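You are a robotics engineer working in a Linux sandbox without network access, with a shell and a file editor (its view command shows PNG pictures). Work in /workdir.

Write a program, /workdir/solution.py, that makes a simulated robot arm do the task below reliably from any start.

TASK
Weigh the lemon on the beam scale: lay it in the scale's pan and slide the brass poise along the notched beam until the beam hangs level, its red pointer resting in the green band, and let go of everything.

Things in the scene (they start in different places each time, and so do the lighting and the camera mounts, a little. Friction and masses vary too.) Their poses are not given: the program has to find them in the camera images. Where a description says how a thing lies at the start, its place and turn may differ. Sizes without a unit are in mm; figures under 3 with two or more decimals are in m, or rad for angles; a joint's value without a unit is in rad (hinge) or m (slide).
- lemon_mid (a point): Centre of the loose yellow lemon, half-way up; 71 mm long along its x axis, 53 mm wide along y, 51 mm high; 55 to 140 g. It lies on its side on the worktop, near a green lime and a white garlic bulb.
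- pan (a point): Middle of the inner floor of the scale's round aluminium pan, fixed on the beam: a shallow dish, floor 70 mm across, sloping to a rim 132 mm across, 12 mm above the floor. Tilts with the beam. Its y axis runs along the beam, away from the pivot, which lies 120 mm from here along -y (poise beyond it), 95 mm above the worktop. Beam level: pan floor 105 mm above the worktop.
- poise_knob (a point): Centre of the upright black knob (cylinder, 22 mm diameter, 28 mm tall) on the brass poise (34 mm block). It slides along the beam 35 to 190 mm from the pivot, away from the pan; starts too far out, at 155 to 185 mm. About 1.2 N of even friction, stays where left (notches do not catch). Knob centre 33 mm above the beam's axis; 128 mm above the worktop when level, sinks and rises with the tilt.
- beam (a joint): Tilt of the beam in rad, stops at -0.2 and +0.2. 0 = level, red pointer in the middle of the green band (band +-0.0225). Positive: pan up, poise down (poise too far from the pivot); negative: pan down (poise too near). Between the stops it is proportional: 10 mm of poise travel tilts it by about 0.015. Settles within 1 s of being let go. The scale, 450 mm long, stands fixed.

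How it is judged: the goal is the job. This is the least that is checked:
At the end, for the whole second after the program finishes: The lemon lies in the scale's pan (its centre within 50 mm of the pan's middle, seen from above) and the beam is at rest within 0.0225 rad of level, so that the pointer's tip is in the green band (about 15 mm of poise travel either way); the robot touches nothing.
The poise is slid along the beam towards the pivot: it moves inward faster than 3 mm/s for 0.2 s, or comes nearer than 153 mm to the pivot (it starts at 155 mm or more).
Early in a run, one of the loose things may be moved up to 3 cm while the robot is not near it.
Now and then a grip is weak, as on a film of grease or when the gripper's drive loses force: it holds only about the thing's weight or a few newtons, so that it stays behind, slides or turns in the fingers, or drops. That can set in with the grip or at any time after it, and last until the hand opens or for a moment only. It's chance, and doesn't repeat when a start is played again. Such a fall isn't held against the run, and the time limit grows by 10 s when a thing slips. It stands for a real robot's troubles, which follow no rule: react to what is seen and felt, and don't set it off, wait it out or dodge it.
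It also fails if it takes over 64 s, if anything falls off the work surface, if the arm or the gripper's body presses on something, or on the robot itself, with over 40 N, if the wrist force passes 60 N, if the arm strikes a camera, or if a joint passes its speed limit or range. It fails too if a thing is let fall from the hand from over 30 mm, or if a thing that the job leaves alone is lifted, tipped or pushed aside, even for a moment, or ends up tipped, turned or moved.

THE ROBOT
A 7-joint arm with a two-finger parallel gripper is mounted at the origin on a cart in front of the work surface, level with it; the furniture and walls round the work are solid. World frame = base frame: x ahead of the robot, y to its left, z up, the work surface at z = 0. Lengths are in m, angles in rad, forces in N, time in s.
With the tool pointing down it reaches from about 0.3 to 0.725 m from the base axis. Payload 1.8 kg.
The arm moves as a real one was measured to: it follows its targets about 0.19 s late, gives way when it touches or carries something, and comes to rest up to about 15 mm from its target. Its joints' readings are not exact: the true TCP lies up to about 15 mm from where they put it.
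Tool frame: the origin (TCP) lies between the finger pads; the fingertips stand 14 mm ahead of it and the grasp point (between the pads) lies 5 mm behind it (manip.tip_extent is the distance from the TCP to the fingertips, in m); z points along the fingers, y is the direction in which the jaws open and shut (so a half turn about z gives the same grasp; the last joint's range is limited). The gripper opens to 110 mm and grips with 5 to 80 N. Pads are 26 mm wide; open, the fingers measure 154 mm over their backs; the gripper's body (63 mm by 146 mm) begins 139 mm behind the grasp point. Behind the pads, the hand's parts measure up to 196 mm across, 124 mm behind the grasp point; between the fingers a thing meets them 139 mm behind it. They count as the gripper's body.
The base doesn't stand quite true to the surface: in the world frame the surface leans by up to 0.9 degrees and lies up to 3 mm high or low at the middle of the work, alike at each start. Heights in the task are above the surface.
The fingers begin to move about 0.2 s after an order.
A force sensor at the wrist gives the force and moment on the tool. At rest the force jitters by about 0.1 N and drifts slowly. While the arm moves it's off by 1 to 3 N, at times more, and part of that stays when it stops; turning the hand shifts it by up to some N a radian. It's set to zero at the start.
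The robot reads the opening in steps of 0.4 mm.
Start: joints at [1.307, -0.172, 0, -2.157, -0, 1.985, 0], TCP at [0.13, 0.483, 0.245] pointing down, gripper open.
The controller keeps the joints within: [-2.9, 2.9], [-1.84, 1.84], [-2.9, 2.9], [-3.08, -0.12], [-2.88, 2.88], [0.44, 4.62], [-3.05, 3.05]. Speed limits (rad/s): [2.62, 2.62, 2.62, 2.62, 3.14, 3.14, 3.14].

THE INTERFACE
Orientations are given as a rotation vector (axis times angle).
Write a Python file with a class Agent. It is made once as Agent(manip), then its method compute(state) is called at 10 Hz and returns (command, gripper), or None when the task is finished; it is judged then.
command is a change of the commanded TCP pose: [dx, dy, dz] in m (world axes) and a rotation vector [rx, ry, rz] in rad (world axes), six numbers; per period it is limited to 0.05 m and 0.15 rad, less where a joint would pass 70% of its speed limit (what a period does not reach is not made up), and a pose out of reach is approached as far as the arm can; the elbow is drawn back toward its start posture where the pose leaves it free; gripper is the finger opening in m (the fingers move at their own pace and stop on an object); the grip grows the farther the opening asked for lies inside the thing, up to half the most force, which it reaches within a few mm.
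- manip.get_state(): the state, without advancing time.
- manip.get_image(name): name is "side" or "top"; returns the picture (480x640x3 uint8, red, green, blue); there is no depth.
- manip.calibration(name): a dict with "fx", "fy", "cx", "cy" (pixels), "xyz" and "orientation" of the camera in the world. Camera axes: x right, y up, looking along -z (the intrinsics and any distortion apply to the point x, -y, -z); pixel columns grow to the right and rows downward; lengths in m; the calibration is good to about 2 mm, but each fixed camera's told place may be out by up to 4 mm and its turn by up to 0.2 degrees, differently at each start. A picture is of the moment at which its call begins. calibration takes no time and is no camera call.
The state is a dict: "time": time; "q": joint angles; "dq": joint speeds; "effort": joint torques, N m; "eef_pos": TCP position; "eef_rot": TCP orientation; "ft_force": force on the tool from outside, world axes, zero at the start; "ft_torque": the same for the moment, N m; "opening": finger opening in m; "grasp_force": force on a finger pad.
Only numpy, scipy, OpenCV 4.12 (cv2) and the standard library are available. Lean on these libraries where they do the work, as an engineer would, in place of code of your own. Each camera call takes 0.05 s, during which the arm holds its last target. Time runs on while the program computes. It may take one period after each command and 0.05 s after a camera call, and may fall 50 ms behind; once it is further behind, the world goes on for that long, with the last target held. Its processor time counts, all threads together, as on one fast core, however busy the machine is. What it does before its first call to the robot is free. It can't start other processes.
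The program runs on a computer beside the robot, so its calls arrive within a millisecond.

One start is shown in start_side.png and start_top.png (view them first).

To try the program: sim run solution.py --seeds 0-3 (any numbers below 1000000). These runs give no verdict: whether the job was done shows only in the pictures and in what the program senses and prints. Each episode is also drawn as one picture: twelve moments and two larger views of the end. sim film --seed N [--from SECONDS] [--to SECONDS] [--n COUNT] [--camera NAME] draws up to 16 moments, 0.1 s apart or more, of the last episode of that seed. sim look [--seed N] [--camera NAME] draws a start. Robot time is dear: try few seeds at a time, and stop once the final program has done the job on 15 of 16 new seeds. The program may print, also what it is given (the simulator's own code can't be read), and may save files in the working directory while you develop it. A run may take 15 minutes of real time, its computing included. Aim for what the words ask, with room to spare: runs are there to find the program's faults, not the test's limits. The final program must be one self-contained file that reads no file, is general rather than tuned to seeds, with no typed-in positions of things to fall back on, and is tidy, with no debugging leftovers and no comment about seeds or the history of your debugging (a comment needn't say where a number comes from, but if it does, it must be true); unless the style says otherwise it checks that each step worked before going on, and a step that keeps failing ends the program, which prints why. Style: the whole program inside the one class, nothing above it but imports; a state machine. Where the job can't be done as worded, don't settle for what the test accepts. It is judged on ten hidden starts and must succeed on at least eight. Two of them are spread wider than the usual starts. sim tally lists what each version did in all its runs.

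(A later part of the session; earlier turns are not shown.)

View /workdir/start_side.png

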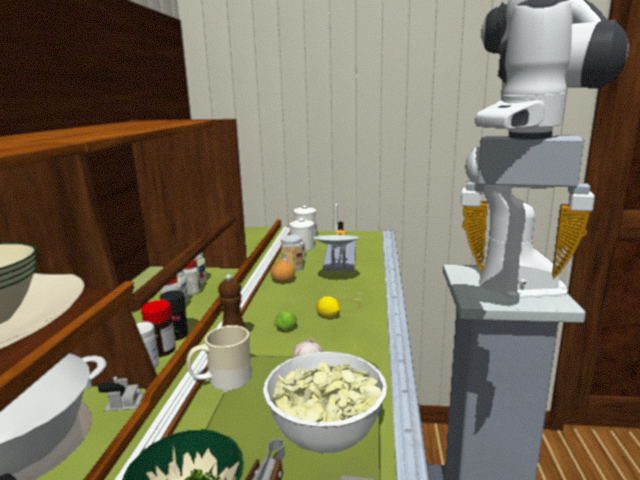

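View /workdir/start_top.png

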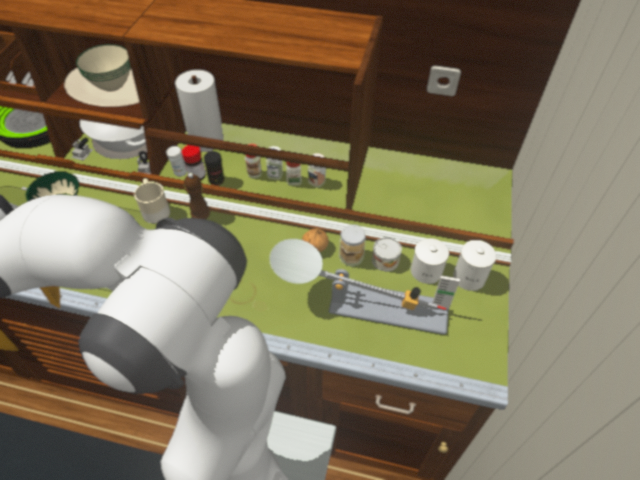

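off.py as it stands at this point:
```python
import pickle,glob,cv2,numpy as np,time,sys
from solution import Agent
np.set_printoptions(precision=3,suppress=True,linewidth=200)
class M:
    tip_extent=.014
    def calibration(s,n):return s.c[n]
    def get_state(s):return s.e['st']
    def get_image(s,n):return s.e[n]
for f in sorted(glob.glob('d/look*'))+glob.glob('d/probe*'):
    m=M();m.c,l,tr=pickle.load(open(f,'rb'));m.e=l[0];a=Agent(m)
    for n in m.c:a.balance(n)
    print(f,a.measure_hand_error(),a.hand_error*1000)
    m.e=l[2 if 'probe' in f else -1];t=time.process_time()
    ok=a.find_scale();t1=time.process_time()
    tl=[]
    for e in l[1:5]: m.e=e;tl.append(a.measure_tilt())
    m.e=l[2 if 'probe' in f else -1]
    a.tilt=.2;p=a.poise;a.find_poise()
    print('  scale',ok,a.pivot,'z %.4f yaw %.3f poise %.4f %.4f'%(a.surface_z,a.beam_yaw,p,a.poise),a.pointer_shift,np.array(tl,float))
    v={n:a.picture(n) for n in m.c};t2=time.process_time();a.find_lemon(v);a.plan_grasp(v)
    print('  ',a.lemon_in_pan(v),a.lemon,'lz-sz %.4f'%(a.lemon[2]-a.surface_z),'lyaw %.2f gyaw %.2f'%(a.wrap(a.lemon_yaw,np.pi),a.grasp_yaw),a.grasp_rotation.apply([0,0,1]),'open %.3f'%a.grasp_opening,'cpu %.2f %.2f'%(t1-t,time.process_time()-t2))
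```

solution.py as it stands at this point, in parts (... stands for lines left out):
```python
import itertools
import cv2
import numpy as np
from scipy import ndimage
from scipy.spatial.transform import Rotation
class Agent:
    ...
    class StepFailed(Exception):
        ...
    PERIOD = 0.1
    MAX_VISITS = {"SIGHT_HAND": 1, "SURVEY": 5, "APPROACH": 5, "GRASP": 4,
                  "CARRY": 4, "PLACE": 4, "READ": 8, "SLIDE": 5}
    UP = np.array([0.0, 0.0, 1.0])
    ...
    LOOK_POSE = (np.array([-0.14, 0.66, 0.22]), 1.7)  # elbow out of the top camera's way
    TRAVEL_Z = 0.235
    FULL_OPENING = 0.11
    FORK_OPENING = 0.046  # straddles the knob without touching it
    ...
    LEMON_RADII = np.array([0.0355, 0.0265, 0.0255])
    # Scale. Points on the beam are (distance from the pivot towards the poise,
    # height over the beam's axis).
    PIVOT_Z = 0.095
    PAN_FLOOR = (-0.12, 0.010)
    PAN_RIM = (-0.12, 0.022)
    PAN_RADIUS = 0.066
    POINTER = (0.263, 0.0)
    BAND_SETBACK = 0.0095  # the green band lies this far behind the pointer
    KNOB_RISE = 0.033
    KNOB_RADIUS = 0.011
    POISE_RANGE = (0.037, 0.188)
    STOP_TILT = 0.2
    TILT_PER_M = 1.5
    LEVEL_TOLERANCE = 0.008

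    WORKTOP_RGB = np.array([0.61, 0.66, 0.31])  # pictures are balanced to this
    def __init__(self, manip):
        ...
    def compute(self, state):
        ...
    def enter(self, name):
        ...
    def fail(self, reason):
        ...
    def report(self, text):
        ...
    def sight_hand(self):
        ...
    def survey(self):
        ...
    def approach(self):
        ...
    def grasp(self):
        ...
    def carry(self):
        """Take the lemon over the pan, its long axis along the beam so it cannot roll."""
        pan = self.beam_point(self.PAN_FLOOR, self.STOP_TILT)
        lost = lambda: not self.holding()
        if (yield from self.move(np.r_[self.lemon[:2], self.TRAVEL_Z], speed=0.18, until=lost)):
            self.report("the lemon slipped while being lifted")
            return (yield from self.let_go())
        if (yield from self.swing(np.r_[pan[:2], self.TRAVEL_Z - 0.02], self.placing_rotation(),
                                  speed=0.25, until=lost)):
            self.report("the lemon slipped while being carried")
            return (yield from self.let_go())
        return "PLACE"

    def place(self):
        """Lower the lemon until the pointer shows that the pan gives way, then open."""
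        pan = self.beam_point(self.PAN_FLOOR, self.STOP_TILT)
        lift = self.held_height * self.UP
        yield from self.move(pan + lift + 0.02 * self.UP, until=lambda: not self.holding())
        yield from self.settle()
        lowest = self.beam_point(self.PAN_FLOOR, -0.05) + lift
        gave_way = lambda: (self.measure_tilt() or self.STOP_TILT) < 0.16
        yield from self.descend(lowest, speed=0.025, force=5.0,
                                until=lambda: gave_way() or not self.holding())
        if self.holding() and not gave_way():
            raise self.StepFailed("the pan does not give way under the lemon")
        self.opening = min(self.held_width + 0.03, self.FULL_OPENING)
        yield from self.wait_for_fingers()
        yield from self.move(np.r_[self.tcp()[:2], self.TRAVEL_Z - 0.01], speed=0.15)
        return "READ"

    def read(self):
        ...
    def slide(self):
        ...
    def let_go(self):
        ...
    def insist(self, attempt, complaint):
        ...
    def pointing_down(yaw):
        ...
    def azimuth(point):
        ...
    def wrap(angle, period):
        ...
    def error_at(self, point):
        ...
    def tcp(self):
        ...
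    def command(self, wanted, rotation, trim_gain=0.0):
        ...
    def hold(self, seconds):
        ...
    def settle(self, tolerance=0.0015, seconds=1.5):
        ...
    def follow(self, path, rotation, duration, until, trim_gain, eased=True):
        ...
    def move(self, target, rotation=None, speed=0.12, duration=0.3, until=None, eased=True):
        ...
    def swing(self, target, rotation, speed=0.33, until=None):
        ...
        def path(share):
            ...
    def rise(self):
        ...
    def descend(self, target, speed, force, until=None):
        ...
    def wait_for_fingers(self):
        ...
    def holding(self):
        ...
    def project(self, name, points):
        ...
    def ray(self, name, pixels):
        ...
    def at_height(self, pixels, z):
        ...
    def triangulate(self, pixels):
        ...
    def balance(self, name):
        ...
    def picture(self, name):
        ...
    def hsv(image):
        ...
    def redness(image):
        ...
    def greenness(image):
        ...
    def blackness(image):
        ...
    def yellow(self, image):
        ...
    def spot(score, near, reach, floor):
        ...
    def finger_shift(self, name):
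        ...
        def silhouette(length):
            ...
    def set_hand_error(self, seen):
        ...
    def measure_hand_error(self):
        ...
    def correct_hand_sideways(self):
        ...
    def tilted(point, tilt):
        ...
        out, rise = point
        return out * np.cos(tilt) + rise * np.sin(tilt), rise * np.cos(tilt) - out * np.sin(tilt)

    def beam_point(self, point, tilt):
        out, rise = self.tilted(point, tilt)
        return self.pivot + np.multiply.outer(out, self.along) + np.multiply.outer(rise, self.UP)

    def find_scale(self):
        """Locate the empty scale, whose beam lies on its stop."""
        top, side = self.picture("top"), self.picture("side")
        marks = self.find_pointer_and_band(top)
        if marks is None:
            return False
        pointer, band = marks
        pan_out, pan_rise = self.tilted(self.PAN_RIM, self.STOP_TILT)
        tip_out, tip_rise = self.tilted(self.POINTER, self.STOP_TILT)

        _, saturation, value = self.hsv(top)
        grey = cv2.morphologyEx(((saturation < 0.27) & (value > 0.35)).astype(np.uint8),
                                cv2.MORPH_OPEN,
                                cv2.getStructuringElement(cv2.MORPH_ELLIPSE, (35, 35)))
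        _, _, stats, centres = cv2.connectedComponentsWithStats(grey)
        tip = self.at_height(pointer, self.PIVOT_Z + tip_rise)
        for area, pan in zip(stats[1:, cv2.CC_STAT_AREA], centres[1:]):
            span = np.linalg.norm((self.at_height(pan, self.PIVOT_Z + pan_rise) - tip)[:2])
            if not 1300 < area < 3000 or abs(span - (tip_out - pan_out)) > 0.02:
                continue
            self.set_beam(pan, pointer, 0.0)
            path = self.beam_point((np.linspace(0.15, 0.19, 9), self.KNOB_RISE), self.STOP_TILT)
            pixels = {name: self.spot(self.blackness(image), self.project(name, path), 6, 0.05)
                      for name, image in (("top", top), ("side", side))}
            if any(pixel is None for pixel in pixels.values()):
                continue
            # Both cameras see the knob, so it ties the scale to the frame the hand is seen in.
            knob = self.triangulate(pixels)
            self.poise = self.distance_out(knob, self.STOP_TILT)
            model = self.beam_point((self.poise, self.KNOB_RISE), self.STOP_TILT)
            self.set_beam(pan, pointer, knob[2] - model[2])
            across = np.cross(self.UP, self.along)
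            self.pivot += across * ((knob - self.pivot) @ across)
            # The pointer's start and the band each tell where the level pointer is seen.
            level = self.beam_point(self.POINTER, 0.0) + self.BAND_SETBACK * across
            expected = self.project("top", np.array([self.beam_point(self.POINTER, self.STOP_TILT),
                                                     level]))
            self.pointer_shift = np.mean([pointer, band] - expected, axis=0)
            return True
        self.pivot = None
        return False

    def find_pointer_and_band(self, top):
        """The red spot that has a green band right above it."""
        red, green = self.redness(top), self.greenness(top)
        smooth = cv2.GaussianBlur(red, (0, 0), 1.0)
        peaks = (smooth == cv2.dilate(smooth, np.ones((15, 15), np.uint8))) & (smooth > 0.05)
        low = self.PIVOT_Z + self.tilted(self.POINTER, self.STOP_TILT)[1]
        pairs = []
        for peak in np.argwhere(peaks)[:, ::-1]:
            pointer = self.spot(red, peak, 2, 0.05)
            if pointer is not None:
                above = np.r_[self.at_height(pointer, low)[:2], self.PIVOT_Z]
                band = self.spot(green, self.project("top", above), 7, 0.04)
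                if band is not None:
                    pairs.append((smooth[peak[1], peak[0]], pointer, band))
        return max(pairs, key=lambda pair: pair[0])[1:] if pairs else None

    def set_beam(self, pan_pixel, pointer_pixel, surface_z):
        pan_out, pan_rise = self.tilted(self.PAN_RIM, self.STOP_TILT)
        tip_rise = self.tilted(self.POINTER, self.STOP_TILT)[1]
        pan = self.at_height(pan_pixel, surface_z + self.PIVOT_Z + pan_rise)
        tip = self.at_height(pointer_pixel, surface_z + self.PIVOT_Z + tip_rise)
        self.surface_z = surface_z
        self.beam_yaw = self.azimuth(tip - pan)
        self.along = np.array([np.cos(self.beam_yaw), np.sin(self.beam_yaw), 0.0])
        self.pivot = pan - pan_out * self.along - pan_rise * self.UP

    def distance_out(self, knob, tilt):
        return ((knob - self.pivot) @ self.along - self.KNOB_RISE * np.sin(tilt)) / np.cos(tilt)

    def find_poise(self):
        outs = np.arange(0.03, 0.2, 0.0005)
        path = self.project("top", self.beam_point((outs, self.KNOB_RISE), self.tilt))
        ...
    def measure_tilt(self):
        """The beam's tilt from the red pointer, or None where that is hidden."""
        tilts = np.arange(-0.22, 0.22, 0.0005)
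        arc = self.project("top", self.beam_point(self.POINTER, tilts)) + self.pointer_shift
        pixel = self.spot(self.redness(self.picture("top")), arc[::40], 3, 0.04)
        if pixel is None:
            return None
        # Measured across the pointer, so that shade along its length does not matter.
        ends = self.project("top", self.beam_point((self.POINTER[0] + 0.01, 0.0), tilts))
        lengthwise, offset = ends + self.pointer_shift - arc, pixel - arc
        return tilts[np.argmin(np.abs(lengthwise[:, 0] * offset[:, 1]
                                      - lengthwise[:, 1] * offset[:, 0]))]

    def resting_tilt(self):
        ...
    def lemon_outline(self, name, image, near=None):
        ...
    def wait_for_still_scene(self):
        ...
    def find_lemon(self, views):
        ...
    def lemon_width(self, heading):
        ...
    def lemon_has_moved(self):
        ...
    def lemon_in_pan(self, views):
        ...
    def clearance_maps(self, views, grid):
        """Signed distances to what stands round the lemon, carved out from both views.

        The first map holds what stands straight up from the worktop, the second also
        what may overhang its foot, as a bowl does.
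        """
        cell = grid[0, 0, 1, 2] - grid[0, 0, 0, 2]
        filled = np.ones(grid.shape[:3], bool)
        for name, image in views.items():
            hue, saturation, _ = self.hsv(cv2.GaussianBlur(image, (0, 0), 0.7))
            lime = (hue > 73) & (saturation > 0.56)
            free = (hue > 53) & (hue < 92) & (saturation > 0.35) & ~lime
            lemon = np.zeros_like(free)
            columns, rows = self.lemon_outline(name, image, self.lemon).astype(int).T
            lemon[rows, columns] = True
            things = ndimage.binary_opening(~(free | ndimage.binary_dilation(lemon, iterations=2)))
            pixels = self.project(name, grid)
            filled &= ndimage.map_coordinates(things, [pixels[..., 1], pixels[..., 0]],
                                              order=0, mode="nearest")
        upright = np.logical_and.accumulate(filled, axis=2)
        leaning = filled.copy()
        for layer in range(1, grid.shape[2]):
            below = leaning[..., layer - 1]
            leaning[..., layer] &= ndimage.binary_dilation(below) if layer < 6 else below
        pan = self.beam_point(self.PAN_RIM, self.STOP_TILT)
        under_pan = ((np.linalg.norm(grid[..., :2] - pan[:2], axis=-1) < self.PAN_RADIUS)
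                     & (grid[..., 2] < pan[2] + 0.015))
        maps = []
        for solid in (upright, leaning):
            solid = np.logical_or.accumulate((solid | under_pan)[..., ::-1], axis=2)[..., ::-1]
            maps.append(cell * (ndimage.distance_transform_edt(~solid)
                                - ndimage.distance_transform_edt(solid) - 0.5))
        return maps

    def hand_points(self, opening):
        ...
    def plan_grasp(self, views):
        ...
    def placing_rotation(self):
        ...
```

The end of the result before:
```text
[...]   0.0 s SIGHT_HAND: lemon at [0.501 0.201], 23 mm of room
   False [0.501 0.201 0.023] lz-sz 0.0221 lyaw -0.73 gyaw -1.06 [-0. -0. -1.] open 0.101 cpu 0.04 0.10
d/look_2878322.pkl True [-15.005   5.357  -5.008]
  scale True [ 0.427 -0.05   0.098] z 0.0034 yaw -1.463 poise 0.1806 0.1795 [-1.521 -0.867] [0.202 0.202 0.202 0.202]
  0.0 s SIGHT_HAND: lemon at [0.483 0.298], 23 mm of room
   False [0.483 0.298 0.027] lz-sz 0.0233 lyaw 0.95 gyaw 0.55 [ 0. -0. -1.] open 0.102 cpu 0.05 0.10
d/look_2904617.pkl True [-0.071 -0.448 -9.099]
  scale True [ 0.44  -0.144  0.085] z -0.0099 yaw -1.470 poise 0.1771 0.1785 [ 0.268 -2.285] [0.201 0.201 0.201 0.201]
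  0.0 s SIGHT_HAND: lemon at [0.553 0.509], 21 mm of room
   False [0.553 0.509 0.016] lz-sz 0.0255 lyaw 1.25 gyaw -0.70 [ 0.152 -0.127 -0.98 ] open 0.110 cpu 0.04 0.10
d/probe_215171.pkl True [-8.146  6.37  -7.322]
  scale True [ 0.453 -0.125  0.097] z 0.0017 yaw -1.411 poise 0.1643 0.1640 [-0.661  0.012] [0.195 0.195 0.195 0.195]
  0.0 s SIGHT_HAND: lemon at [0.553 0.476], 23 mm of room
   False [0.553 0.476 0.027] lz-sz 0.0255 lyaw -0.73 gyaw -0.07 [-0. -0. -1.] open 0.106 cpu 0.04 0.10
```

```bash
cd /workdir; python3 - <<'E'
s=open('solution.py').read()
a=s.index("    def find_scale(self):");b=s.index("    def distance_out")
s=s[:a]+'''    def find_scale(self):
        """Locate the empty scale, whose beam lies on or near its stop."""
        views = {name: self.picture(name) for name in self.cameras}
        band = self.find_band(views["top"])
        pan = None if band is None else self.find_pan(views["top"], band)
        if pan is None:
            return False
        self.surface_z, self.empty_tilt = 0.0, self.STOP_TILT
        self.set_beam(pan, band)
        path = self.beam_point((np.linspace(0.15, 0.19, 9), self.KNOB_RISE), self.empty_tilt)
        pixels = {name: self.spot(self.blackness(image), self.project(name, path), 6, 0.05)
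                  for name, image in views.items()}
        self.empty_tilt = self.measure_tilt()
        if self.empty_tilt is None or any(pixel is None for pixel in pixels.values()):
            return False
        # Both cameras see the knob, so it ties the scale to the frame the hand is seen in.
        knob = self.triangulate(pixels)
        self.poise = self.distance_out(knob, self.empty_tilt)
        self.surface_z = (knob - self.beam_point((self.poise, self.KNOB_RISE), self.empty_tilt))[2]
        self.set_beam(pan, band)
        return abs(self.surface_z) < 0.025

    def find_band(self, top):
        """Pixel of the green band: the green spot that has a red one, the pointer, under it."""
        red, green = self.redness(top), self.greenness(top)
        smooth = cv2.GaussianBlur(red, (0, 0), 1.0)
        peaks = (smooth == cv2.dilate(smooth, np.ones((15, 15), np.uint8))) & (smooth > 0.05)
        low = self.PIVOT_Z + self.tilted(self.POINTER, self.STOP_TILT)[1]
        for peak in np.argwhere(peaks)[np.argsort(-smooth[peaks]), ::-1]:
            above = np.r_[self.at_height(peak, low)[:2], self.PIVOT_Z]
            band = self.spot(green, self.project("top", above), 7, 0.04)
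            if band is not None and self.find_pan(top, band) is not None:
                return band
        return None

    def find_pan(self, top, band):
        """Pixel of the pan's middle: the large grey disc a beam's length from the band."""
        _, saturation, value = self.hsv(top)
        grey = cv2.morphologyEx(((saturation < 0.27) & (value > 0.35)).astype(np.uint8),
                                cv2.MORPH_OPEN,
                                cv2.getStructuringElement(cv2.MORPH_ELLIPSE, (35, 35)))
        _, _, stats, centres = cv2.connectedComponentsWithStats(grey)
        out, rise = self.tilted(self.PAN_RIM, self.STOP_TILT)
        spans = self.at_height(centres, self.PIVOT_Z + rise) - self.at_height(band, self.PIVOT_Z)
        misfit = np.abs(np.linalg.norm(spans[:, :2], axis=1) - (self.BAND[0] - out))
        area = stats[:, cv2.CC_STAT_AREA]
        misfit[(area < 1300) | (area > 3000)] = np.inf
        return centres[np.argmin(misfit)] if misfit.min() < 0.02 else None

    def set_beam(self, pan_pixel, band_pixel):
        pan_out, pan_rise = self.tilted(self.PAN_RIM, self.empty_tilt)
        band_out, setback = self.BAND
        pan = self.at_height(pan_pixel, self.surface_z + self.PIVOT_Z + pan_rise)
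        band = self.at_height(band_pixel, self.surface_z + self.PIVOT_Z)
        self.beam_yaw = self.azimuth(band - pan) - np.arctan2(setback, band_out - pan_out)
        self.along = np.array([np.cos(self.beam_yaw), np.sin(self.beam_yaw), 0.0])
        self.pivot = pan - pan_out * self.along - pan_rise * self.UP

'''+s[b:]
s=s.replace("    BAND_SETBACK = 0.0095  # the green band lies this far behind the pointer\n","    BAND = (0.257, 0.0088)  # from the pivot: along the beam, and behind it\n")
s=s.replace("tilts)) + self.pointer_shift","tilts))").replace("ends + self.pointer_shift - arc","ends - arc")
s=s.replace("pan = self.beam_point(self.PAN_FLOOR, self.STOP_TILT)","pan = self.beam_point(self.PAN_FLOOR, self.empty_tilt)").replace("pan = self.beam_point(self.PAN_RIM, self.STOP_TILT)","pan = self.beam_point(self.PAN_RIM, self.empty_tilt)")
s=s.replace("(self.measure_tilt() or self.STOP_TILT) < 0.16","(self.measure_tilt() or self.empty_tilt) < self.empty_tilt - 0.04")
open('solution.py','w').write(s)
s=open('off.py').read().replace("a.pointer_shift,","'%.4f'%a.empty_tilt,").replace("a.tilt=.2","a.tilt=a.empty_tilt")
open('off.py','w').write(s)
E
python3 off.py | grep scale
cat > tail.py <<'E'

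import pickle
Base=Agent
class Agent(Base):
    def __init__(s,m):
        s.log=[];s.tr=[];s.last={};outer=s
        class W:
            tip_extent=m.tip_extent
            calibration=staticmethod(m.calibration);get_state=staticmethod(m.get_state)
            def get_image(w,n):
                im=m.get_image(n);outer.log.append((outer.state,n,outer.robot,im));return im
        super().__init__(W())
    def enter(s,n):
        print('  [%.1f] -> %s'%(s.robot['time'],n),'err',(s.hand_error*1000).round(1),'open %.4f'%s.robot['opening'],'gf %.1f'%s.robot['grasp_force'],'tcp',s.tcp().round(3),'sz %.4f'%getattr(s,'surface_z',0))
        super().enter(n)
    def compute(s,st):
        r=super().compute(st)
        s.tr.append((s.state,st,s.wanted.copy(),s.trim.copy(),s.tcp()))
        if r is None or st['time']>63.5:
            k='%d'%abs(s.cameras['top']['xyz'][0]*1e7);print('  id',k)
            pickle.dump((s.cameras,s.log,s.tr,{a:b for a,b in vars(s).items() if isinstance(b,(float,np.ndarray)) or a=='gain'}),open('d/run_%s.pkl'%k,'wb'))
        return r
E
cat > go.sh <<'E'
cat solution.py tail.py > dev.py; sim run dev.py --seeds $1
E
sh go.sh 1-2
```

```text
  scale True [0.509 0.032 0.096] z 0.0010 yaw -1.623 poise 0.1633 0.1630 0.1985 [0.199 0.198 0.199 0.199]
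  scale True [0.493 0.056 0.088] z -0.0071 yaw -1.673 poise 0.1688 0.1720 0.2115 [0.211 0.211 0.211 0.211]
  scale True [ 0.489 -0.103  0.099] z 0.0043 yaw -1.512 poise 0.1573 0.1565 0.1895 [0.19 0.19 0.19 0.19]
  scale True [ 0.457 -0.029  0.091] z -0.0036 yaw -1.651 poise 0.1682 0.1695 0.2070 [0.207 0.207 0.207 0.207]
  scale True [ 0.499 -0.087  0.087] z -0.0078 yaw -1.670 poise 0.1719 0.1750 0.2095 [0.209 0.209 0.209 0.209]
  scale True [ 0.45  -0.053  0.097] z 0.0016 yaw -1.576 poise 0.1840 0.1840 0.2115 [0.211 0.212 0.212 0.212]
  scale True [ 0.431 -0.009  0.091] z -0.0041 yaw -1.685 poise 0.1554 0.1575 0.1955 [0.195 0.195 0.195 0.195]
  scale True [ 0.411 -0.077  0.095] z -0.0003 yaw -1.605 poise 0.1546 0.1545 0.1920 [0.192 0.192 0.192 0.192]
  scale True [ 0.427 -0.05   0.101] z 0.0057 yaw -1.454 poise 0.1806 0.1800 0.2125 [0.213 0.213 0.213 0.213]
  scale True [ 0.445 -0.144  0.087] z -0.0083 yaw -1.463 poise 0.1771 0.1800 0.2085 [0.208 0.208 0.208 0.208]
  scale True [ 0.453 -0.125  0.097] z 0.0016 yaw -1.410 poise 0.1643 0.1640 0.1995 [0.2 0.2 0.2 0.2]
seed 1: ran (39.1 s)
  peaks (forces smoothed over 0.04 s; joint_speed as a share of its limit): {'wrist_N': 5.71, 'joint_speed': 0.55}
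  printed:
      [0.0] -> SIGHT_HAND err [0. 0. 0.] open 0.1104 gf 0.0 tcp [0.13  0.482 0.245] sz 0.0000
      [0.1] -> SURVEY err [-9.5  6.7 -7.8] open 0.1104 gf 0.0 tcp [0.121 0.475 0.237] sz 0.0000
      6.0 s SURVEY: lemon at [0.553 0.476], 23 mm of room
      [6.0] -> APPROACH err [-9.5  6.7 -7.8] open 0.1100 gf 0.0 tcp [-0.135  0.659  0.217] sz 0.0017
      [9.9] -> GRASP err [-6.9  5.  -7.8] open 0.1068 gf 0.0 tcp [0.556 0.477 0.111] sz 0.0017
      [14.2] -> CARRY err [-6.9  5.  -7.8] open 0.0476 gf 40.0 tcp [0.557 0.48  0.018] sz 0.0017
      [17.6] -> PLACE err [-6.9  5.  -7.8] open 0.0476 gf 40.0 tcp [ 0.443 -0.003  0.213] sz 0.0017
      [22.9] -> READ err [-6.9  5.  -7.8] open 0.0776 gf 0.0 tcp [ 0.442 -0.008  0.195] sz 0.0017
     26.6 s READ: tilt +0.1195 rad, poise at 164 mm
      [26.6] -> SLIDE err [-6.9  5.  -7.8] open 0.0460 gf 0.0 tcp [ 0.481 -0.288  0.2  ] sz 0.0017
      [35.1] -> READ err [-12.2   6.4  -3.5] open 0.0460 gf 0.0 tcp [ 0.472 -0.2    0.157] sz 0.0017
     37.6 s READ: tilt -0.0015 rad, poise at 81 mm
      [37.6] -> DONE err [-12.2   6.4  -3.5] open 0.0460 gf 0.0 tcp [ 0.464 -0.206  0.199] sz 0.0017
      id 2621851
seed 2: ran (28.14 s, 0.09 s of it while the program computed)
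  peaks (forces smoothed over 0.04 s; joint_speed as a share of its limit): {'wrist_N': 8.1, 'joint_speed': 0.37}
  printed:
      [0.0] -> SIGHT_HAND err [0. 0. 0.] open 0.1104 gf 0.0 tcp [0.13  0.482 0.245] sz 0.0000
      [0.1] -> SURVEY err [ -2.5   1.2 -13. ] open 0.1104 gf 0.0 tcp [0.128 0.48  0.232] sz 0.0000
      5.8 s SURVEY: lemon at [0.5  0.21], 23 mm of room
      [5.8] -> APPROACH err [ -2.5   1.2 -13. ] open 0.1100 gf 0.0 tcp [-0.135  0.659  0.217] sz -0.0079
      [10.1] -> GRASP err [ -3.4   1.5 -13. ] open 0.0988 gf 0.0 tcp [0.499 0.21  0.101] sz -0.0079
      [14.9] -> CARRY err [ -3.4   1.5 -13. ] open 0.0472 gf 40.0 tcp [0.502 0.212 0.008] sz -0.0079
      [17.0] -> PLACE err [ -3.4   1.5 -13. ] open 0.0472 gf 40.0 tcp [0.518 0.05  0.213] sz -0.0079
      [21.5] -> READ err [ -3.4   1.5 -13. ] open 0.0772 gf 0.0 tcp [0.519 0.031 0.202] sz -0.0079
     25.1 s READ: tilt +0.1476 rad, poise at 175 mm
      [25.1] -> SLIDE err [ -3.4   1.5 -13. ] open 0.0460 gf 0.0 tcp [ 0.483 -0.258  0.192] sz -0.0079
     26.8 s SLIDE: giving up: the fingers are not seen over the poise
      id 2778796
seed 1 drawn, picture: /workdir/pics/film_14_1.png
seed 2 drawn, picture: /workdir/pics/film_14_2.png
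2 run
```

View /workdir/pics/film_14_1.png

```bash
cd /workdir; cat > lib.py <<'E'
import pickle,glob,cv2,numpy as np,time,sys
from solution import Agent
from scipy.spatial.transform import Rotation as R
np.set_printoptions(precision=3,suppress=True,linewidth=200)
class M:
    tip_extent=.014
    def calibration(s,n):return s.c[n]
    def get_state(s):return s.st
    def get_image(s,n):return s.im[n]
def load(k):
    m=M();m.c,log,tr,v=pickle.load(open('d/run_%s.pkl'%k,'rb'));m.st=tr[0][1];a=Agent(m);vars(a).update(v);m.im={}
    def at(t):
        for n in m.c:
            e=min((e for e in log if e[1]==n),key=lambda e:abs(e[2]['time']-t));m.im[n]=e[3]
        a.robot=min(tr,key=lambda e:abs(e[1]['time']-t))[1]
    return a,m,log,tr,at
def crop(a,n,p,w=80,k=5,im=None):
    im=a.picture(n) if im is None else im
    return (cv2.resize(cv2.getRectSubPix(im,(w,w),tuple(a.project(n,p).round())),None,fx=k,fy=k,interpolation=cv2.INTER_CUBIC)*255).clip(0,255).astype(np.uint8)[:,:,::-1]
E
python3 - <<'E'
from lib import *
rows=[]
for k,t in(('2778796',25.1),('2621851',26.6)):
  a,m,log,tr,at=load(k);at(t);print([a.finger_shift(n) for n in m.c]);row=[]
  for n in m.c:
    h,s,v=a.hsv(a.picture(n));row+=[crop(a,n,a.tcp()),crop(a,n,a.tcp(),im=np.dstack([(h>29)&(h<50)&(s>.5)]*3).astype(np.float32))]
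  rows.append(np.hstack(row))
cv2.imwrite('a.png',np.vstack(rows))
for s,st,w,trim,tcp in tr[95:355:2]: print(s,'%.1f'%st['time'],w,((st['eef_pos']-w)*1000).round(1),(trim*1000).round(1),st['ft_force'].round(1),round(st['opening'],4))
E
```

View /workdir/a.png

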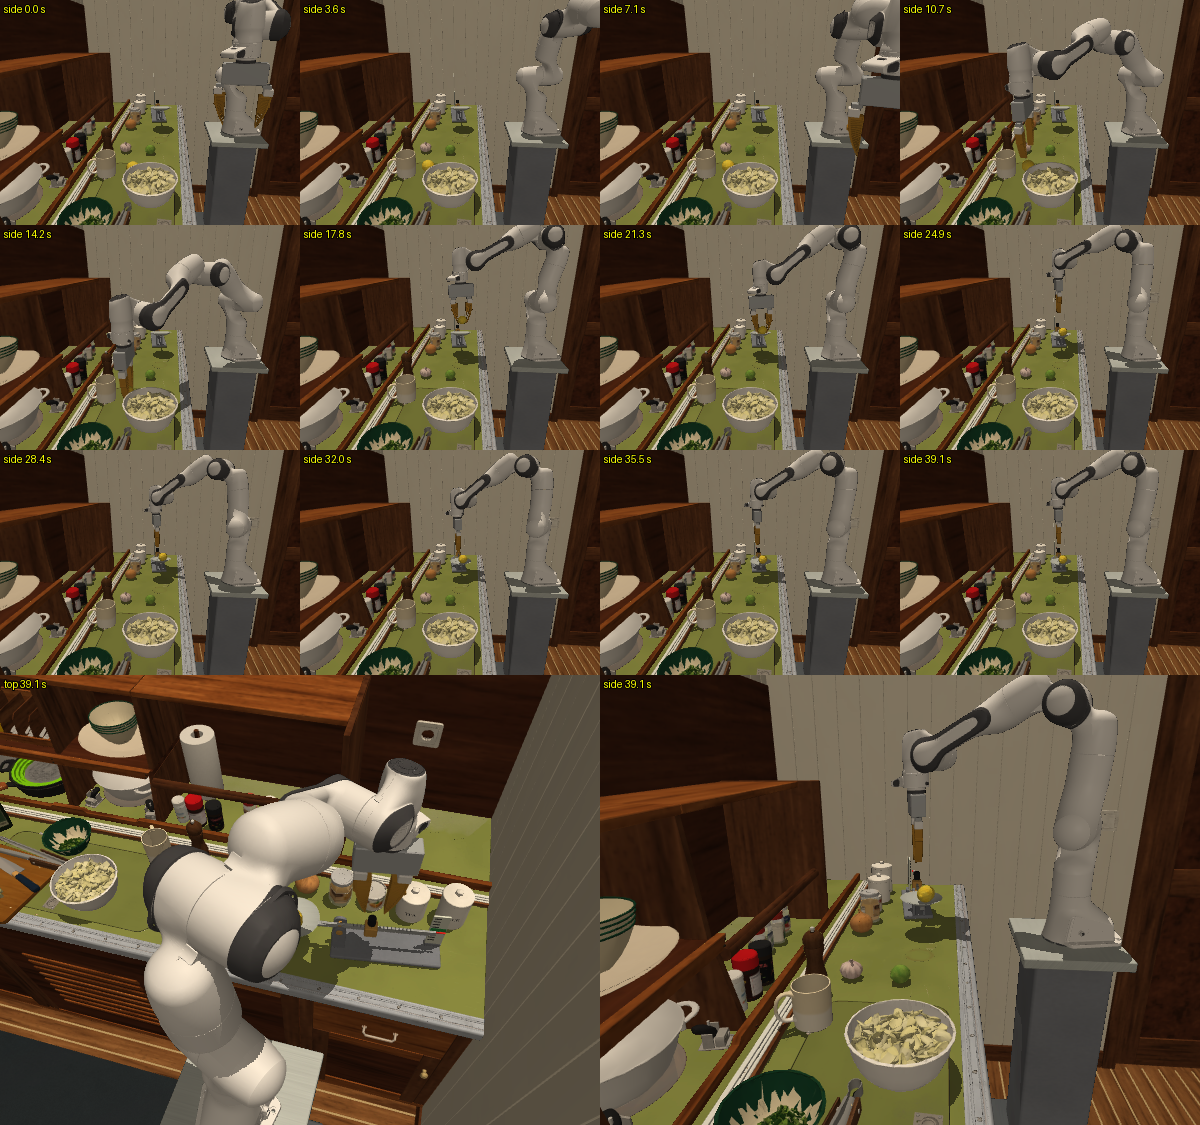

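```text
[array([-1.333, -6.667]), array([-3.333,  0.   ])]
[array([1.333, 1.333]), array([-6.333,  3.333])]
GRASP 10.9 [0.561 0.477 0.12 ] [3.2 2.4 2. ] [-2.4 -2.8  5.8] [-4.1  0.5  0.4] 0.1068
GRASP 11.1 [0.561 0.477 0.112] [0.8 0.  8.6] [-3.2 -3.2  5.2] [-4.5  0.3  0.2] 0.1068
GRASP 11.3 [0.561 0.477 0.096] [-1.1 -1.1 21.8] [-2.9 -2.8  5.4] [-4.7  0.6  0.8] 0.1068
GRASP 11.5 [0.561 0.477 0.081] [-3.2 -2.4 25.9] [-1.8 -2.   4.6] [-4.6  0.1 -0.1] 0.1068
GRASP 11.7 [0.561 0.477 0.065] [-5.3 -3.9 27.9] [ 0.1 -0.6  3. ] [-5.   0.2 -0.5] 0.1068
GRASP 11.9 [0.561 0.477 0.05 ] [-5.  -3.7 27.5] [2.2 1.  1.2] [-4.7  0.7  1.2] 0.1068
GRASP 12.1 [0.561 0.477 0.044] [-3.6 -2.9 15.4] [3.8 2.2 0.2] [-3.4  1.  -1. ] 0.1068
GRASP 12.3 [0.561 0.477 0.038] [-3.1 -2.8  7.5] [5.1 3.3 0.2] [-4.1  0.3  0.3] 0.1068
GRASP 12.5 [0.561 0.477 0.032] [-2.9 -2.5  7.5] [6.3 4.4 0.8] [-4.7  0.5  0.8] 0.1068
GRASP 12.7 [0.561 0.477 0.026] [-2.7 -2.2  9.3] [7.4 5.3 0.8] [-4.7  0.4  1. ] 0.1068
GRASP 12.9 [0.561 0.477 0.02 ] [-2.1 -1.7 10. ] [8.3 6.  0.4] [-3.7  0.5  0.3] 0.1068
GRASP 13.1 [0.561 0.477 0.014] [-1.2 -1.   9.6] [8.9 6.5 0. ] [-4.6  0.7  0.3] 0.1068
GRASP 13.3 [0.561 0.477 0.026] [-0.1 -0.  -5. ] [8.9 6.5 0. ] [-5.  -0.   2.8] 0.1068
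GRASP 13.5 [0.561 0.477 0.028] [ 1.7  1.3 -4.7] [8.9 6.5 0. ] [-4.7  0.4  0.3] 0.1068
GRASP 13.7 [0.561 0.477 0.028] [ 3.8  3.2 -2. ] [8.9 6.5 0. ] [-4.5  0.3 -0.1] 0.1068
GRASP 13.9 [0.561 0.477 0.028] [ 4.1  3.4 -1.6] [8.9 6.5 0. ] [-4.4  0.5 -0.1] 0.1068
GRASP 14.1 [0.561 0.477 0.028] [ 4.3  3.3 -1.6] [8.9 6.5 0. ] [-5.1 -0.1 -0.5] 0.0476
CARRY 14.3 [0.561 0.477 0.044] [  4.3   3.3 -17.6] [8.9 6.5 0. ] [-4.4  0.4 -0.3] 0.0476
CARRY 14.5 [0.561 0.477 0.083] [  6.    4.9 -54.8] [8.9 6.5 0. ] [-5.   0.9 -2.4] 0.0476
CARRY 14.7 [0.561 0.477 0.135] [  9.1   7.9 -84.4] [8.9 6.5 0. ] [-3.7  0.3 -2.3] 0.0476
CARRY 14.9 [0.561 0.477 0.187] [ 10.4   9.4 -86.2] [8.9 6.5 0. ] [-3.9 -0.7 -0.8] 0.0476
CARRY 15.1 [0.561 0.477 0.227] [  9.    8.7 -67. ] [8.9 6.5 0. ] [-5.  -0.7  0.4] 0.0476
CARRY 15.3 [0.561 0.477 0.243] [  6.8   7.1 -34.2] [8.9 6.5 0. ] [-4.8  1.1 -0.4] 0.0476
CARRY 15.5 [0.564 0.463 0.242] [ 2.1 19.3 -4.4] [0. 0. 0.] [-4.7  0.   0.9] 0.0476
CARRY 15.7 [0.57  0.425 0.241] [-4.3 51.3 -1.3] [0. 0. 0.] [-5.4  0.5 -1.2] 0.0476
CARRY 15.9 [0.575 0.368 0.239] [-1.2 82.4 -4.7] [0. 0. 0.] [-4.4  1.3 -2.2] 0.0476
CARRY 16.1 [0.574 0.301 0.237] [ 13.6 100.3  -3.4] [0. 0. 0.] [-5.1 -0.4 -1.8] 0.0476
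CARRY 16.3 [0.565 0.229 0.234] [ 30.1 105.6  -0.5] [0. 0. 0.] [-2.5  1.4 -0.3] 0.0476
CARRY 16.5 [0.546 0.16  0.231] [ 43.1 102.4   1.1] [0. 0. 0.] [-2.5 -1.2 -1.3] 0.0476
CARRY 16.7 [0.521 0.099 0.229] [51.5 90.8  1.3] [0. 0. 0.] [-0.5 -0.4 -1.1] 0.0476
CARRY 16.9 [0.493 0.049 0.226] [53.9 73.2  1.1] [0. 0. 0.] [ 0.6 -1.4 -1.2] 0.0476
CARRY 17.1 [0.467 0.014 0.225] [48.9 53.2  0.6] [0. 0. 0.] [-0.1 -0.2 -1.3] 0.0476
CARRY 17.3 [ 0.449 -0.008  0.223] [36.5 33.9 -0.2] [0. 0. 0.] [ 1.1 -0.9 -1.5] 0.0476
CARRY 17.5 [ 0.442 -0.016  0.223] [17.9 15.4 -1.4] [0. 0. 0.] [ 0.9  0.4 -1.4] 0.0476
PLACE 17.7 [ 0.442 -0.016  0.2  ] [ 2.5  4.2 20.5] [0. 0. 0.] [ 0.9  1.4 -1.2] 0.0476
PLACE 17.9 [ 0.442 -0.016  0.177] [-0.4  3.1 34.7] [0. 0. 0.] [1.8 1.6 0.3] 0.0476
PLACE 18.1 [ 0.442 -0.016  0.177] [-3.6  3.   9.4] [0. 0. 0.] [ 1.7  1.1 -1.5] 0.0476
PLACE 18.3 [ 0.442 -0.016  0.177] [-5.8  2.2 -3.2] [ 3.4 -1.4  0.9] [ 1.3  1.3 -1.6] 0.0476
PLACE 18.5 [ 0.442 -0.016  0.177] [-4.2  0.7 -2.8] [ 6.1 -2.1  2.7] [ 0.8  1.2 -0.6] 0.0476
PLACE 18.7 [ 0.442 -0.016  0.177] [-3.3 -1.2 -2.1] [ 8.2 -1.6  4.1] [ 1.2  0.9 -0.9] 0.0476
PLACE 18.9 [ 0.442 -0.016  0.177] [-1.1 -2.1  0.1] [ 9.2 -0.5  4.4] [ 1.1  0.7 -0.5] 0.0476
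PLACE 19.1 [ 0.442 -0.016  0.177] [ 0.8 -1.9  1.5] [8.9 0.7 3.7] [ 1.2  1.1 -0.9] 0.0476
PLACE 19.3 [ 0.442 -0.016  0.177] [ 1.  -1.4  1. ] [8.3 1.6 2.9] [ 1.2  0.9 -1. ] 0.0476
PLACE 19.5 [ 0.442 -0.016  0.175] [ 0.8 -1.4  2.9] [7.9 2.2 2.7] [ 1.2  1.  -0.8] 0.0476
PLACE 19.8 [ 0.442 -0.015  0.17 ] [ 0.6 -1.2  7. ] [7.7 2.5 2.7] [ 1.4  0.7 -0.9] 0.0476
PLACE 20.1 [ 0.441 -0.015  0.165] [ 1.6 -1.   8.3] [7.2 2.6 2.5] [ 0.9  1.3 -1.3] 0.0476
PLACE 20.4 [ 0.441 -0.014  0.16 ] [ 2.9 -1.   8.9] [6.2 2.7 1.9] [ 1.   1.1 -1. ] 0.0476
PLACE 20.7 [ 0.441 -0.014  0.155] [ 2.2 -0.9  8.3] [5.3 2.8 1.5] [ 1.4  1.  -0.4] 0.0476
PLACE 21.0 [ 0.441 -0.013  0.15 ] [ 1.2 -0.8  7.9] [4.7 2.8 1.2] [ 1.2  1.4 -0.8] 0.0476
PLACE 21.3 [ 0.441 -0.013  0.145] [ 0.7 -0.7  7.9] [4.5 2.8 1.1] [ 1.3  1.3 -0.7] 0.0476
PLACE 21.6 [ 0.441 -0.012  0.149] [ 0.6 -0.2  0. ] [4.4 2.8 0.9] [ 0.9  1.1 -0.3] 0.0476
PLACE 21.9 [ 0.441 -0.012  0.149] [ 0.5  0.2 -3. ] [4.4 2.8 0.9] [ 1.2  1.4 -0.2] 0.0476
PLACE 22.1 [ 0.441 -0.012  0.149] [ 0.5 -0.1 -3. ] [4.4 2.8 0.9] [1.3 1.3 0.1] 0.0768
PLACE 22.3 [ 0.441 -0.012  0.155] [ 0.5 -0.2 -9.2] [4.4 2.8 0.9] [ 1.2  1.2 -0. ] 0.0776
PLACE 22.5 [ 0.441 -0.013  0.191] [  0.7  -0.1 -44.4] [4.4 2.8 0.9] [ 0.5  1.  -0.5] 0.0776
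PLACE 22.7 [ 0.442 -0.013  0.227] [  4.2  -0.4 -63.5] [4.4 2.8 0.9] [ 0.8 -0.1 -1. ] 0.0776
READ 22.9 [ 0.443 -0.014  0.233] [  6.4   1.2 -29.7] [0. 0. 0.] [2.1 1.1 1. ] 0.0776
READ 23.1 [ 0.449 -0.028  0.233] [-0.5 14.1 -3.1] [0. 0. 0.] [0.5 2.1 0.5] 0.0776
READ 23.3 [ 0.46  -0.054  0.233] [-13.   29.9  -1.9] [0. 0. 0.] [1.  1.9 0.8] 0.0472
READ 23.5 [ 0.472 -0.09   0.233] [-21.9  45.   -2.5] [0. 0. 0.] [ 0.6  0.2 -1. ] 0.046
READ 23.7 [ 0.481 -0.132  0.233] [-22.3  56.8  -1.6] [0. 0. 0.] [ 0.1  1.2 -0.4] 0.046
READ 23.9 [ 0.487 -0.177  0.233] [-18.1  62.7  -1.5] [0. 0. 0.] [-0.9 -0.2  1.2] 0.046
READ 24.1 [ 0.489 -0.221  0.233] [-11.9  61.9  -1.8] [0. 0. 0.] [-1.8 -0.4  0.2] 0.046
READ 24.3 [ 0.487 -0.259  0.233] [-6.  53.6 -2.3] [0. 0. 0.] [-0.7 -1.7  0.5] 0.046
READ 24.5 [ 0.484 -0.285  0.233] [-3.1 38.7 -2.9] [0. 0. 0.] [-0.8 -1.6 -0.2] 0.046
READ 24.7 [ 0.483 -0.295  0.233] [-3.9 17.1 -3.2] [0. 0. 0.] [-3.3  0.  -0.4] 0.046
READ 24.9 [ 0.483 -0.295  0.214] [-5.2  0.1 15.2] [0. 0. 0.] [-3.4 -0.8 -0.3] 0.046
READ 25.1 [ 0.483 -0.295  0.208] [-6.2 -2.  15.6] [0. 0. 0.] [-3.  -0.5  1. ] 0.046
READ 25.3 [ 0.483 -0.295  0.208] [-6.1 -0.8  2.7] [ 1.8  0.3 -0.8] [-3.4 -0.  -0.2] 0.046
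READ 25.5 [ 0.483 -0.295  0.208] [-5.3 -0.8 -1.5] [ 5.2  0.7 -0.1] [-3.8 -0.5 -0.3] 0.046
READ 25.7 [ 0.483 -0.295  0.208] [-3.9  0.5 -1.5] [7.7 0.7 0.7] [-3.4 -0.4 -0.1] 0.046
READ 25.9 [ 0.483 -0.295  0.208] [-2.5  2.1 -1.4] [ 9.4 -0.3  1.6] [-3.7  0.1 -0.1] 0.046
READ 26.1 [ 0.483 -0.295  0.208] [-1.   2.  -0.4] [10.2 -1.6  2. ] [-3.4 -0.3  0. ] 0.046
READ 26.4 [ 0.483 -0.295  0.208] [ 0.8 -0.1  0.4] [10.2 -1.6  2. ] [-3.6 -0.5 -0.1] 0.046
SLIDE 26.6 [ 0.483 -0.295  0.202] [ 0.9 -0.   5.2] [10.2 -1.6  2. ] [-3.8 -0.3  0.1] 0.046
SLIDE 27.1 [ 0.486 -0.299  0.176] [-1.3  3.2 31. ] [10.2 -1.6  2. ] [-3.9 -0.5  0.6] 0.046
SLIDE 27.4 [ 0.487 -0.301  0.158] [ 1.1  1.8 36. ] [10.2 -1.6  2. ] [-4.  -0.4  1.2] 0.046
SLIDE 27.6 [ 0.487 -0.301  0.158] [ 3.6 -1.7  9.6] [10.2 -1.6  2. ] [-3.1 -1.1 -0.8] 0.046
SLIDE 27.8 [ 0.487 -0.301  0.158] [ 4.2 -2.8 -1.6] [ 7.8 -0.1  2.1] [-3.7 -0.2 -0.3] 0.046
SLIDE 27.9 [ 0.487 -0.301  0.158] [ 4.7 -2.8 -1.5] [5.  1.6 3. ] [-3.7 -0.2  0.1] 0.046
SLIDE 28.1 [ 0.487 -0.301  0.158] [ 4.9 -2.5 -1.4] [2.1 3.2 3.9] [-3.4  0.   0.2] 0.046
SLIDE 28.4 [ 0.487 -0.301  0.158] [ 3.6 -1.7 -0.8] [-0.3  4.3  4.5] [-3.3 -0.4 -0.1] 0.046
SLIDE 28.6 [ 0.487 -0.301  0.153] [ 1.  -0.1  5.2] [-1.2  4.6  4.6] [-3.7 -0.7  0.1] 0.046
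SLIDE 28.8 [ 0.487 -0.301  0.143] [-1.   1.1 14.8] [-1.   4.3  4.5] [-3.9 -0.3  0.7] 0.046
SLIDE 28.9 [ 0.487 -0.301  0.133] [-2.9  2.2 18.1] [-0.1  3.6  3.5] [-3.9 -0.1  0.2] 0.046
SLIDE 29.1 [ 0.487 -0.301  0.123] [-4.6  3.2 19.8] [1.7 2.4 1.8] [-3.8 -0.1  0.1] 0.046
SLIDE 29.4 [ 0.487 -0.301  0.123] [-4.1  2.7  9.2] [1.7 2.4 1.8] [-3.7 -0.3  0.1] 0.046
SLIDE 29.6 [ 0.487 -0.301  0.123] [-3.6  2.3  1.8] [ 3.9  0.9 -0.1] [-3.6 -0.1 -0.1] 0.046
SLIDE 29.8 [ 0.487 -0.301  0.123] [-2.9  1.9  0.9] [ 5.8 -0.2 -0.6] [-3.7 -0.3  0.3] 0.046
SLIDE 29.9 [ 0.487 -0.301  0.123] [-2.4  1.6  0.3] [ 7.3 -1.3 -0.9] [-3.6 -0.2  0. ] 0.046
SLIDE 30.1 [ 0.487 -0.301  0.123] [-2.1  1.5 -0.8] [ 8.6 -2.2 -0.6] [-4.  -0.3  0.3] 0.046
SLIDE 30.4 [ 0.487 -0.301  0.123] [-1.5  1.1 -1.2] [ 9.6 -2.9  0.1] [-3.6 -0.2  0.1] 0.046
SLIDE 30.6 [ 0.487 -0.298  0.124] [ 0.5 -2.6 -1.2] [ 9.7 -3.   0.4] [-3.7 -0.   0. ] 0.046
SLIDE 30.8 [ 0.486 -0.291  0.126] [ 2.6 -9.6 -2.3] [ 9.3 -2.9  0.5] [-4.3 -0.2 -0.1] 0.046
SLIDE 30.9 [ 0.484 -0.28   0.128] [  6.  -17.   -4.5] [ 8.1 -2.2  1. ] [-3.6 -0.7 -0.2] 0.046
SLIDE 31.1 [ 0.482 -0.267  0.13 ] [ 11.1 -23.8  -7.2] [ 5.2 -0.3  2.1] [-3.7 -0.5 -0.3] 0.046
SLIDE 31.4 [ 0.48  -0.254  0.133] [ 12.2 -29.3  -8.3] [1.4 2.8 3.7] [-3.  -2.2  0.3] 0.046
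SLIDE 31.6 [ 0.478 -0.24   0.136] [ 12.2 -28.7  -5.3] [-2.3  6.1  4.4] [-2.6 -1.8  0.2] 0.046
SLIDE 31.8 [ 0.476 -0.227  0.139] [ 11.  -22.4  -2.1] [-5.7  7.7  3.9] [-2.  -1.7  0.6] 0.046
SLIDE 31.9 [ 0.475 -0.216  0.141] [  6.8 -15.9  -0.8] [-7.9  7.6  2.8] [-2.3 -0.8  0.2] 0.046
SLIDE 32.1 [ 0.474 -0.209  0.143] [  1.2 -10.8  -0.7] [-8.2  7.1  2. ] [-2.4 -1.4 -0.1] 0.046
SLIDE 32.4 [ 0.474 -0.206  0.143] [-2.7 -5.2 -0.4] [-7.   6.8  1.6] [-2.9 -1.   0.5] 0.046
SLIDE 32.5 [ 0.474 -0.206  0.143] [-3.8 -0.7  0.2] [-7.   6.8  1.6] [-2.7 -1.1  0.3] 0.046
SLIDE 32.8 [ 0.474 -0.206  0.143] [-3.9  0.2  0.2] [-4.7  6.7  1.4] [-2.8 -1.5  0.4] 0.046
SLIDE 33.0 [ 0.474 -0.206  0.143] [-3.8  0.4  0.2] [-2.4  6.5  1.3] [-3.1 -1.4  0.6] 0.046
SLIDE 33.1 [ 0.474 -0.206  0.143] [-3.5  0.9  0.2] [-0.2  6.1  1.2] [-3.8 -1.5  0.5] 0.046
SLIDE 33.4 [ 0.474 -0.206  0.143] [-3.4  1.2  0.2] [1.8 5.4 1.1] [-4.1 -1.6  0.3] 0.046
SLIDE 33.5 [ 0.474 -0.206  0.143] [-3.3  1.4  0.2] [3.8 4.6 1. ] [-4.4 -1.4  0.4] 0.046
SLIDE 33.8 [ 0.474 -0.206  0.143] [-3.3  1.6  0.2] [5.8 3.7 0.9] [-4.6 -1.6  0.2] 0.046
SLIDE 34.0 [ 0.474 -0.206  0.143] [-3.2  1.6  0.2] [7.7 2.7 0.8] [-4.6 -1.7  0.4] 0.046
SLIDE 34.1 [ 0.473 -0.207  0.143] [-2.6  2.6  0.2] [8.7 2.2 0.7] [-4.6 -1.3  0.1] 0.046
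SLIDE 34.4 [ 0.472 -0.212  0.143] [ 0.1  7.2 -0.2] [8.7 2.2 0.7] [-4.  -1.   0.2] 0.046
SLIDE 34.5 [ 0.472 -0.213  0.143] [ 0.9  6.5 -0.4] [8.7 2.2 0.7] [-3.7 -0.1  0.4] 0.046
SLIDE 34.8 [ 0.472 -0.213  0.151] [ 0.6  3.2 -8.1] [8.7 2.2 0.7] [-4.  -0.6 -0. ] 0.046
SLIDE 35.0 [ 0.473 -0.21   0.185] [  1.4  -0.3 -40.9] [8.7 2.2 0.7] [-4.3 -0.6 -0.6] 0.046
READ 35.1 [ 0.473 -0.212  0.196] [  6.6   0.4 -35.3] [8.7 2.2 0.7] [-3.5 -1.7 -0.7] 0.046
READ 35.4 [ 0.475 -0.218  0.203] [  8.6   6.8 -16.8] [8.7 2.2 0.7] [-3.8 -0.1  0.8] 0.046
READ 35.5 [ 0.475 -0.218  0.203] [ 8.9  3.2 -5.9] [8.7 2.2 0.7] [-3.7 -0.4  0.4] 0.046
READ 35.8 [ 0.475 -0.218  0.203] [ 8.5  0.8 -3.8] [3.5 1.6 3.1] [-3.8 -0.3  0.3] 0.046
READ 36.0 [ 0.475 -0.218  0.203] [ 7.   0.6 -4.1] [-1.   1.1  5.5] [-4.  -0.3  0.6] 0.046
READ 36.1 [ 0.475 -0.218  0.203] [ 4.7 -0.5 -2.9] [-4.2  1.2  7.6] [-4.  -0.1 -0.4] 0.046
READ 36.4 [ 0.475 -0.218  0.203] [ 2.5 -1.1  0.7] [-6.   1.8  7.7] [-3.8 -0.6  0.1] 0.046
READ 36.5 [ 0.475 -0.218  0.203] [ 1.3 -1.   3.5] [-7.   2.4  6. ] [-3.9 -0.2 -0. ] 0.046
READ 36.8 [ 0.475 -0.218  0.203] [ 0.2 -0.4  3. ] [-7.3  2.8  3.9] [-3.8 -0.3  0.3] 0.046
READ 37.0 [ 0.475 -0.218  0.203] [-1.8  0.5  0.8] [-6.5  2.7  3.1] [-4.  -0.5  0.3] 0.046
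READ 37.1 [ 0.475 -0.218  0.203] [-2.8  0.9 -0.3] [-5.7  2.4  3.1] [-3.7 -0.3  0.1] 0.046
READ 37.5 [ 0.475 -0.218  0.203] [-2.8  0.9 -0.3] [-5.7  2.4  3.1] [-3.8 -0.4  0.2] 0.046
```

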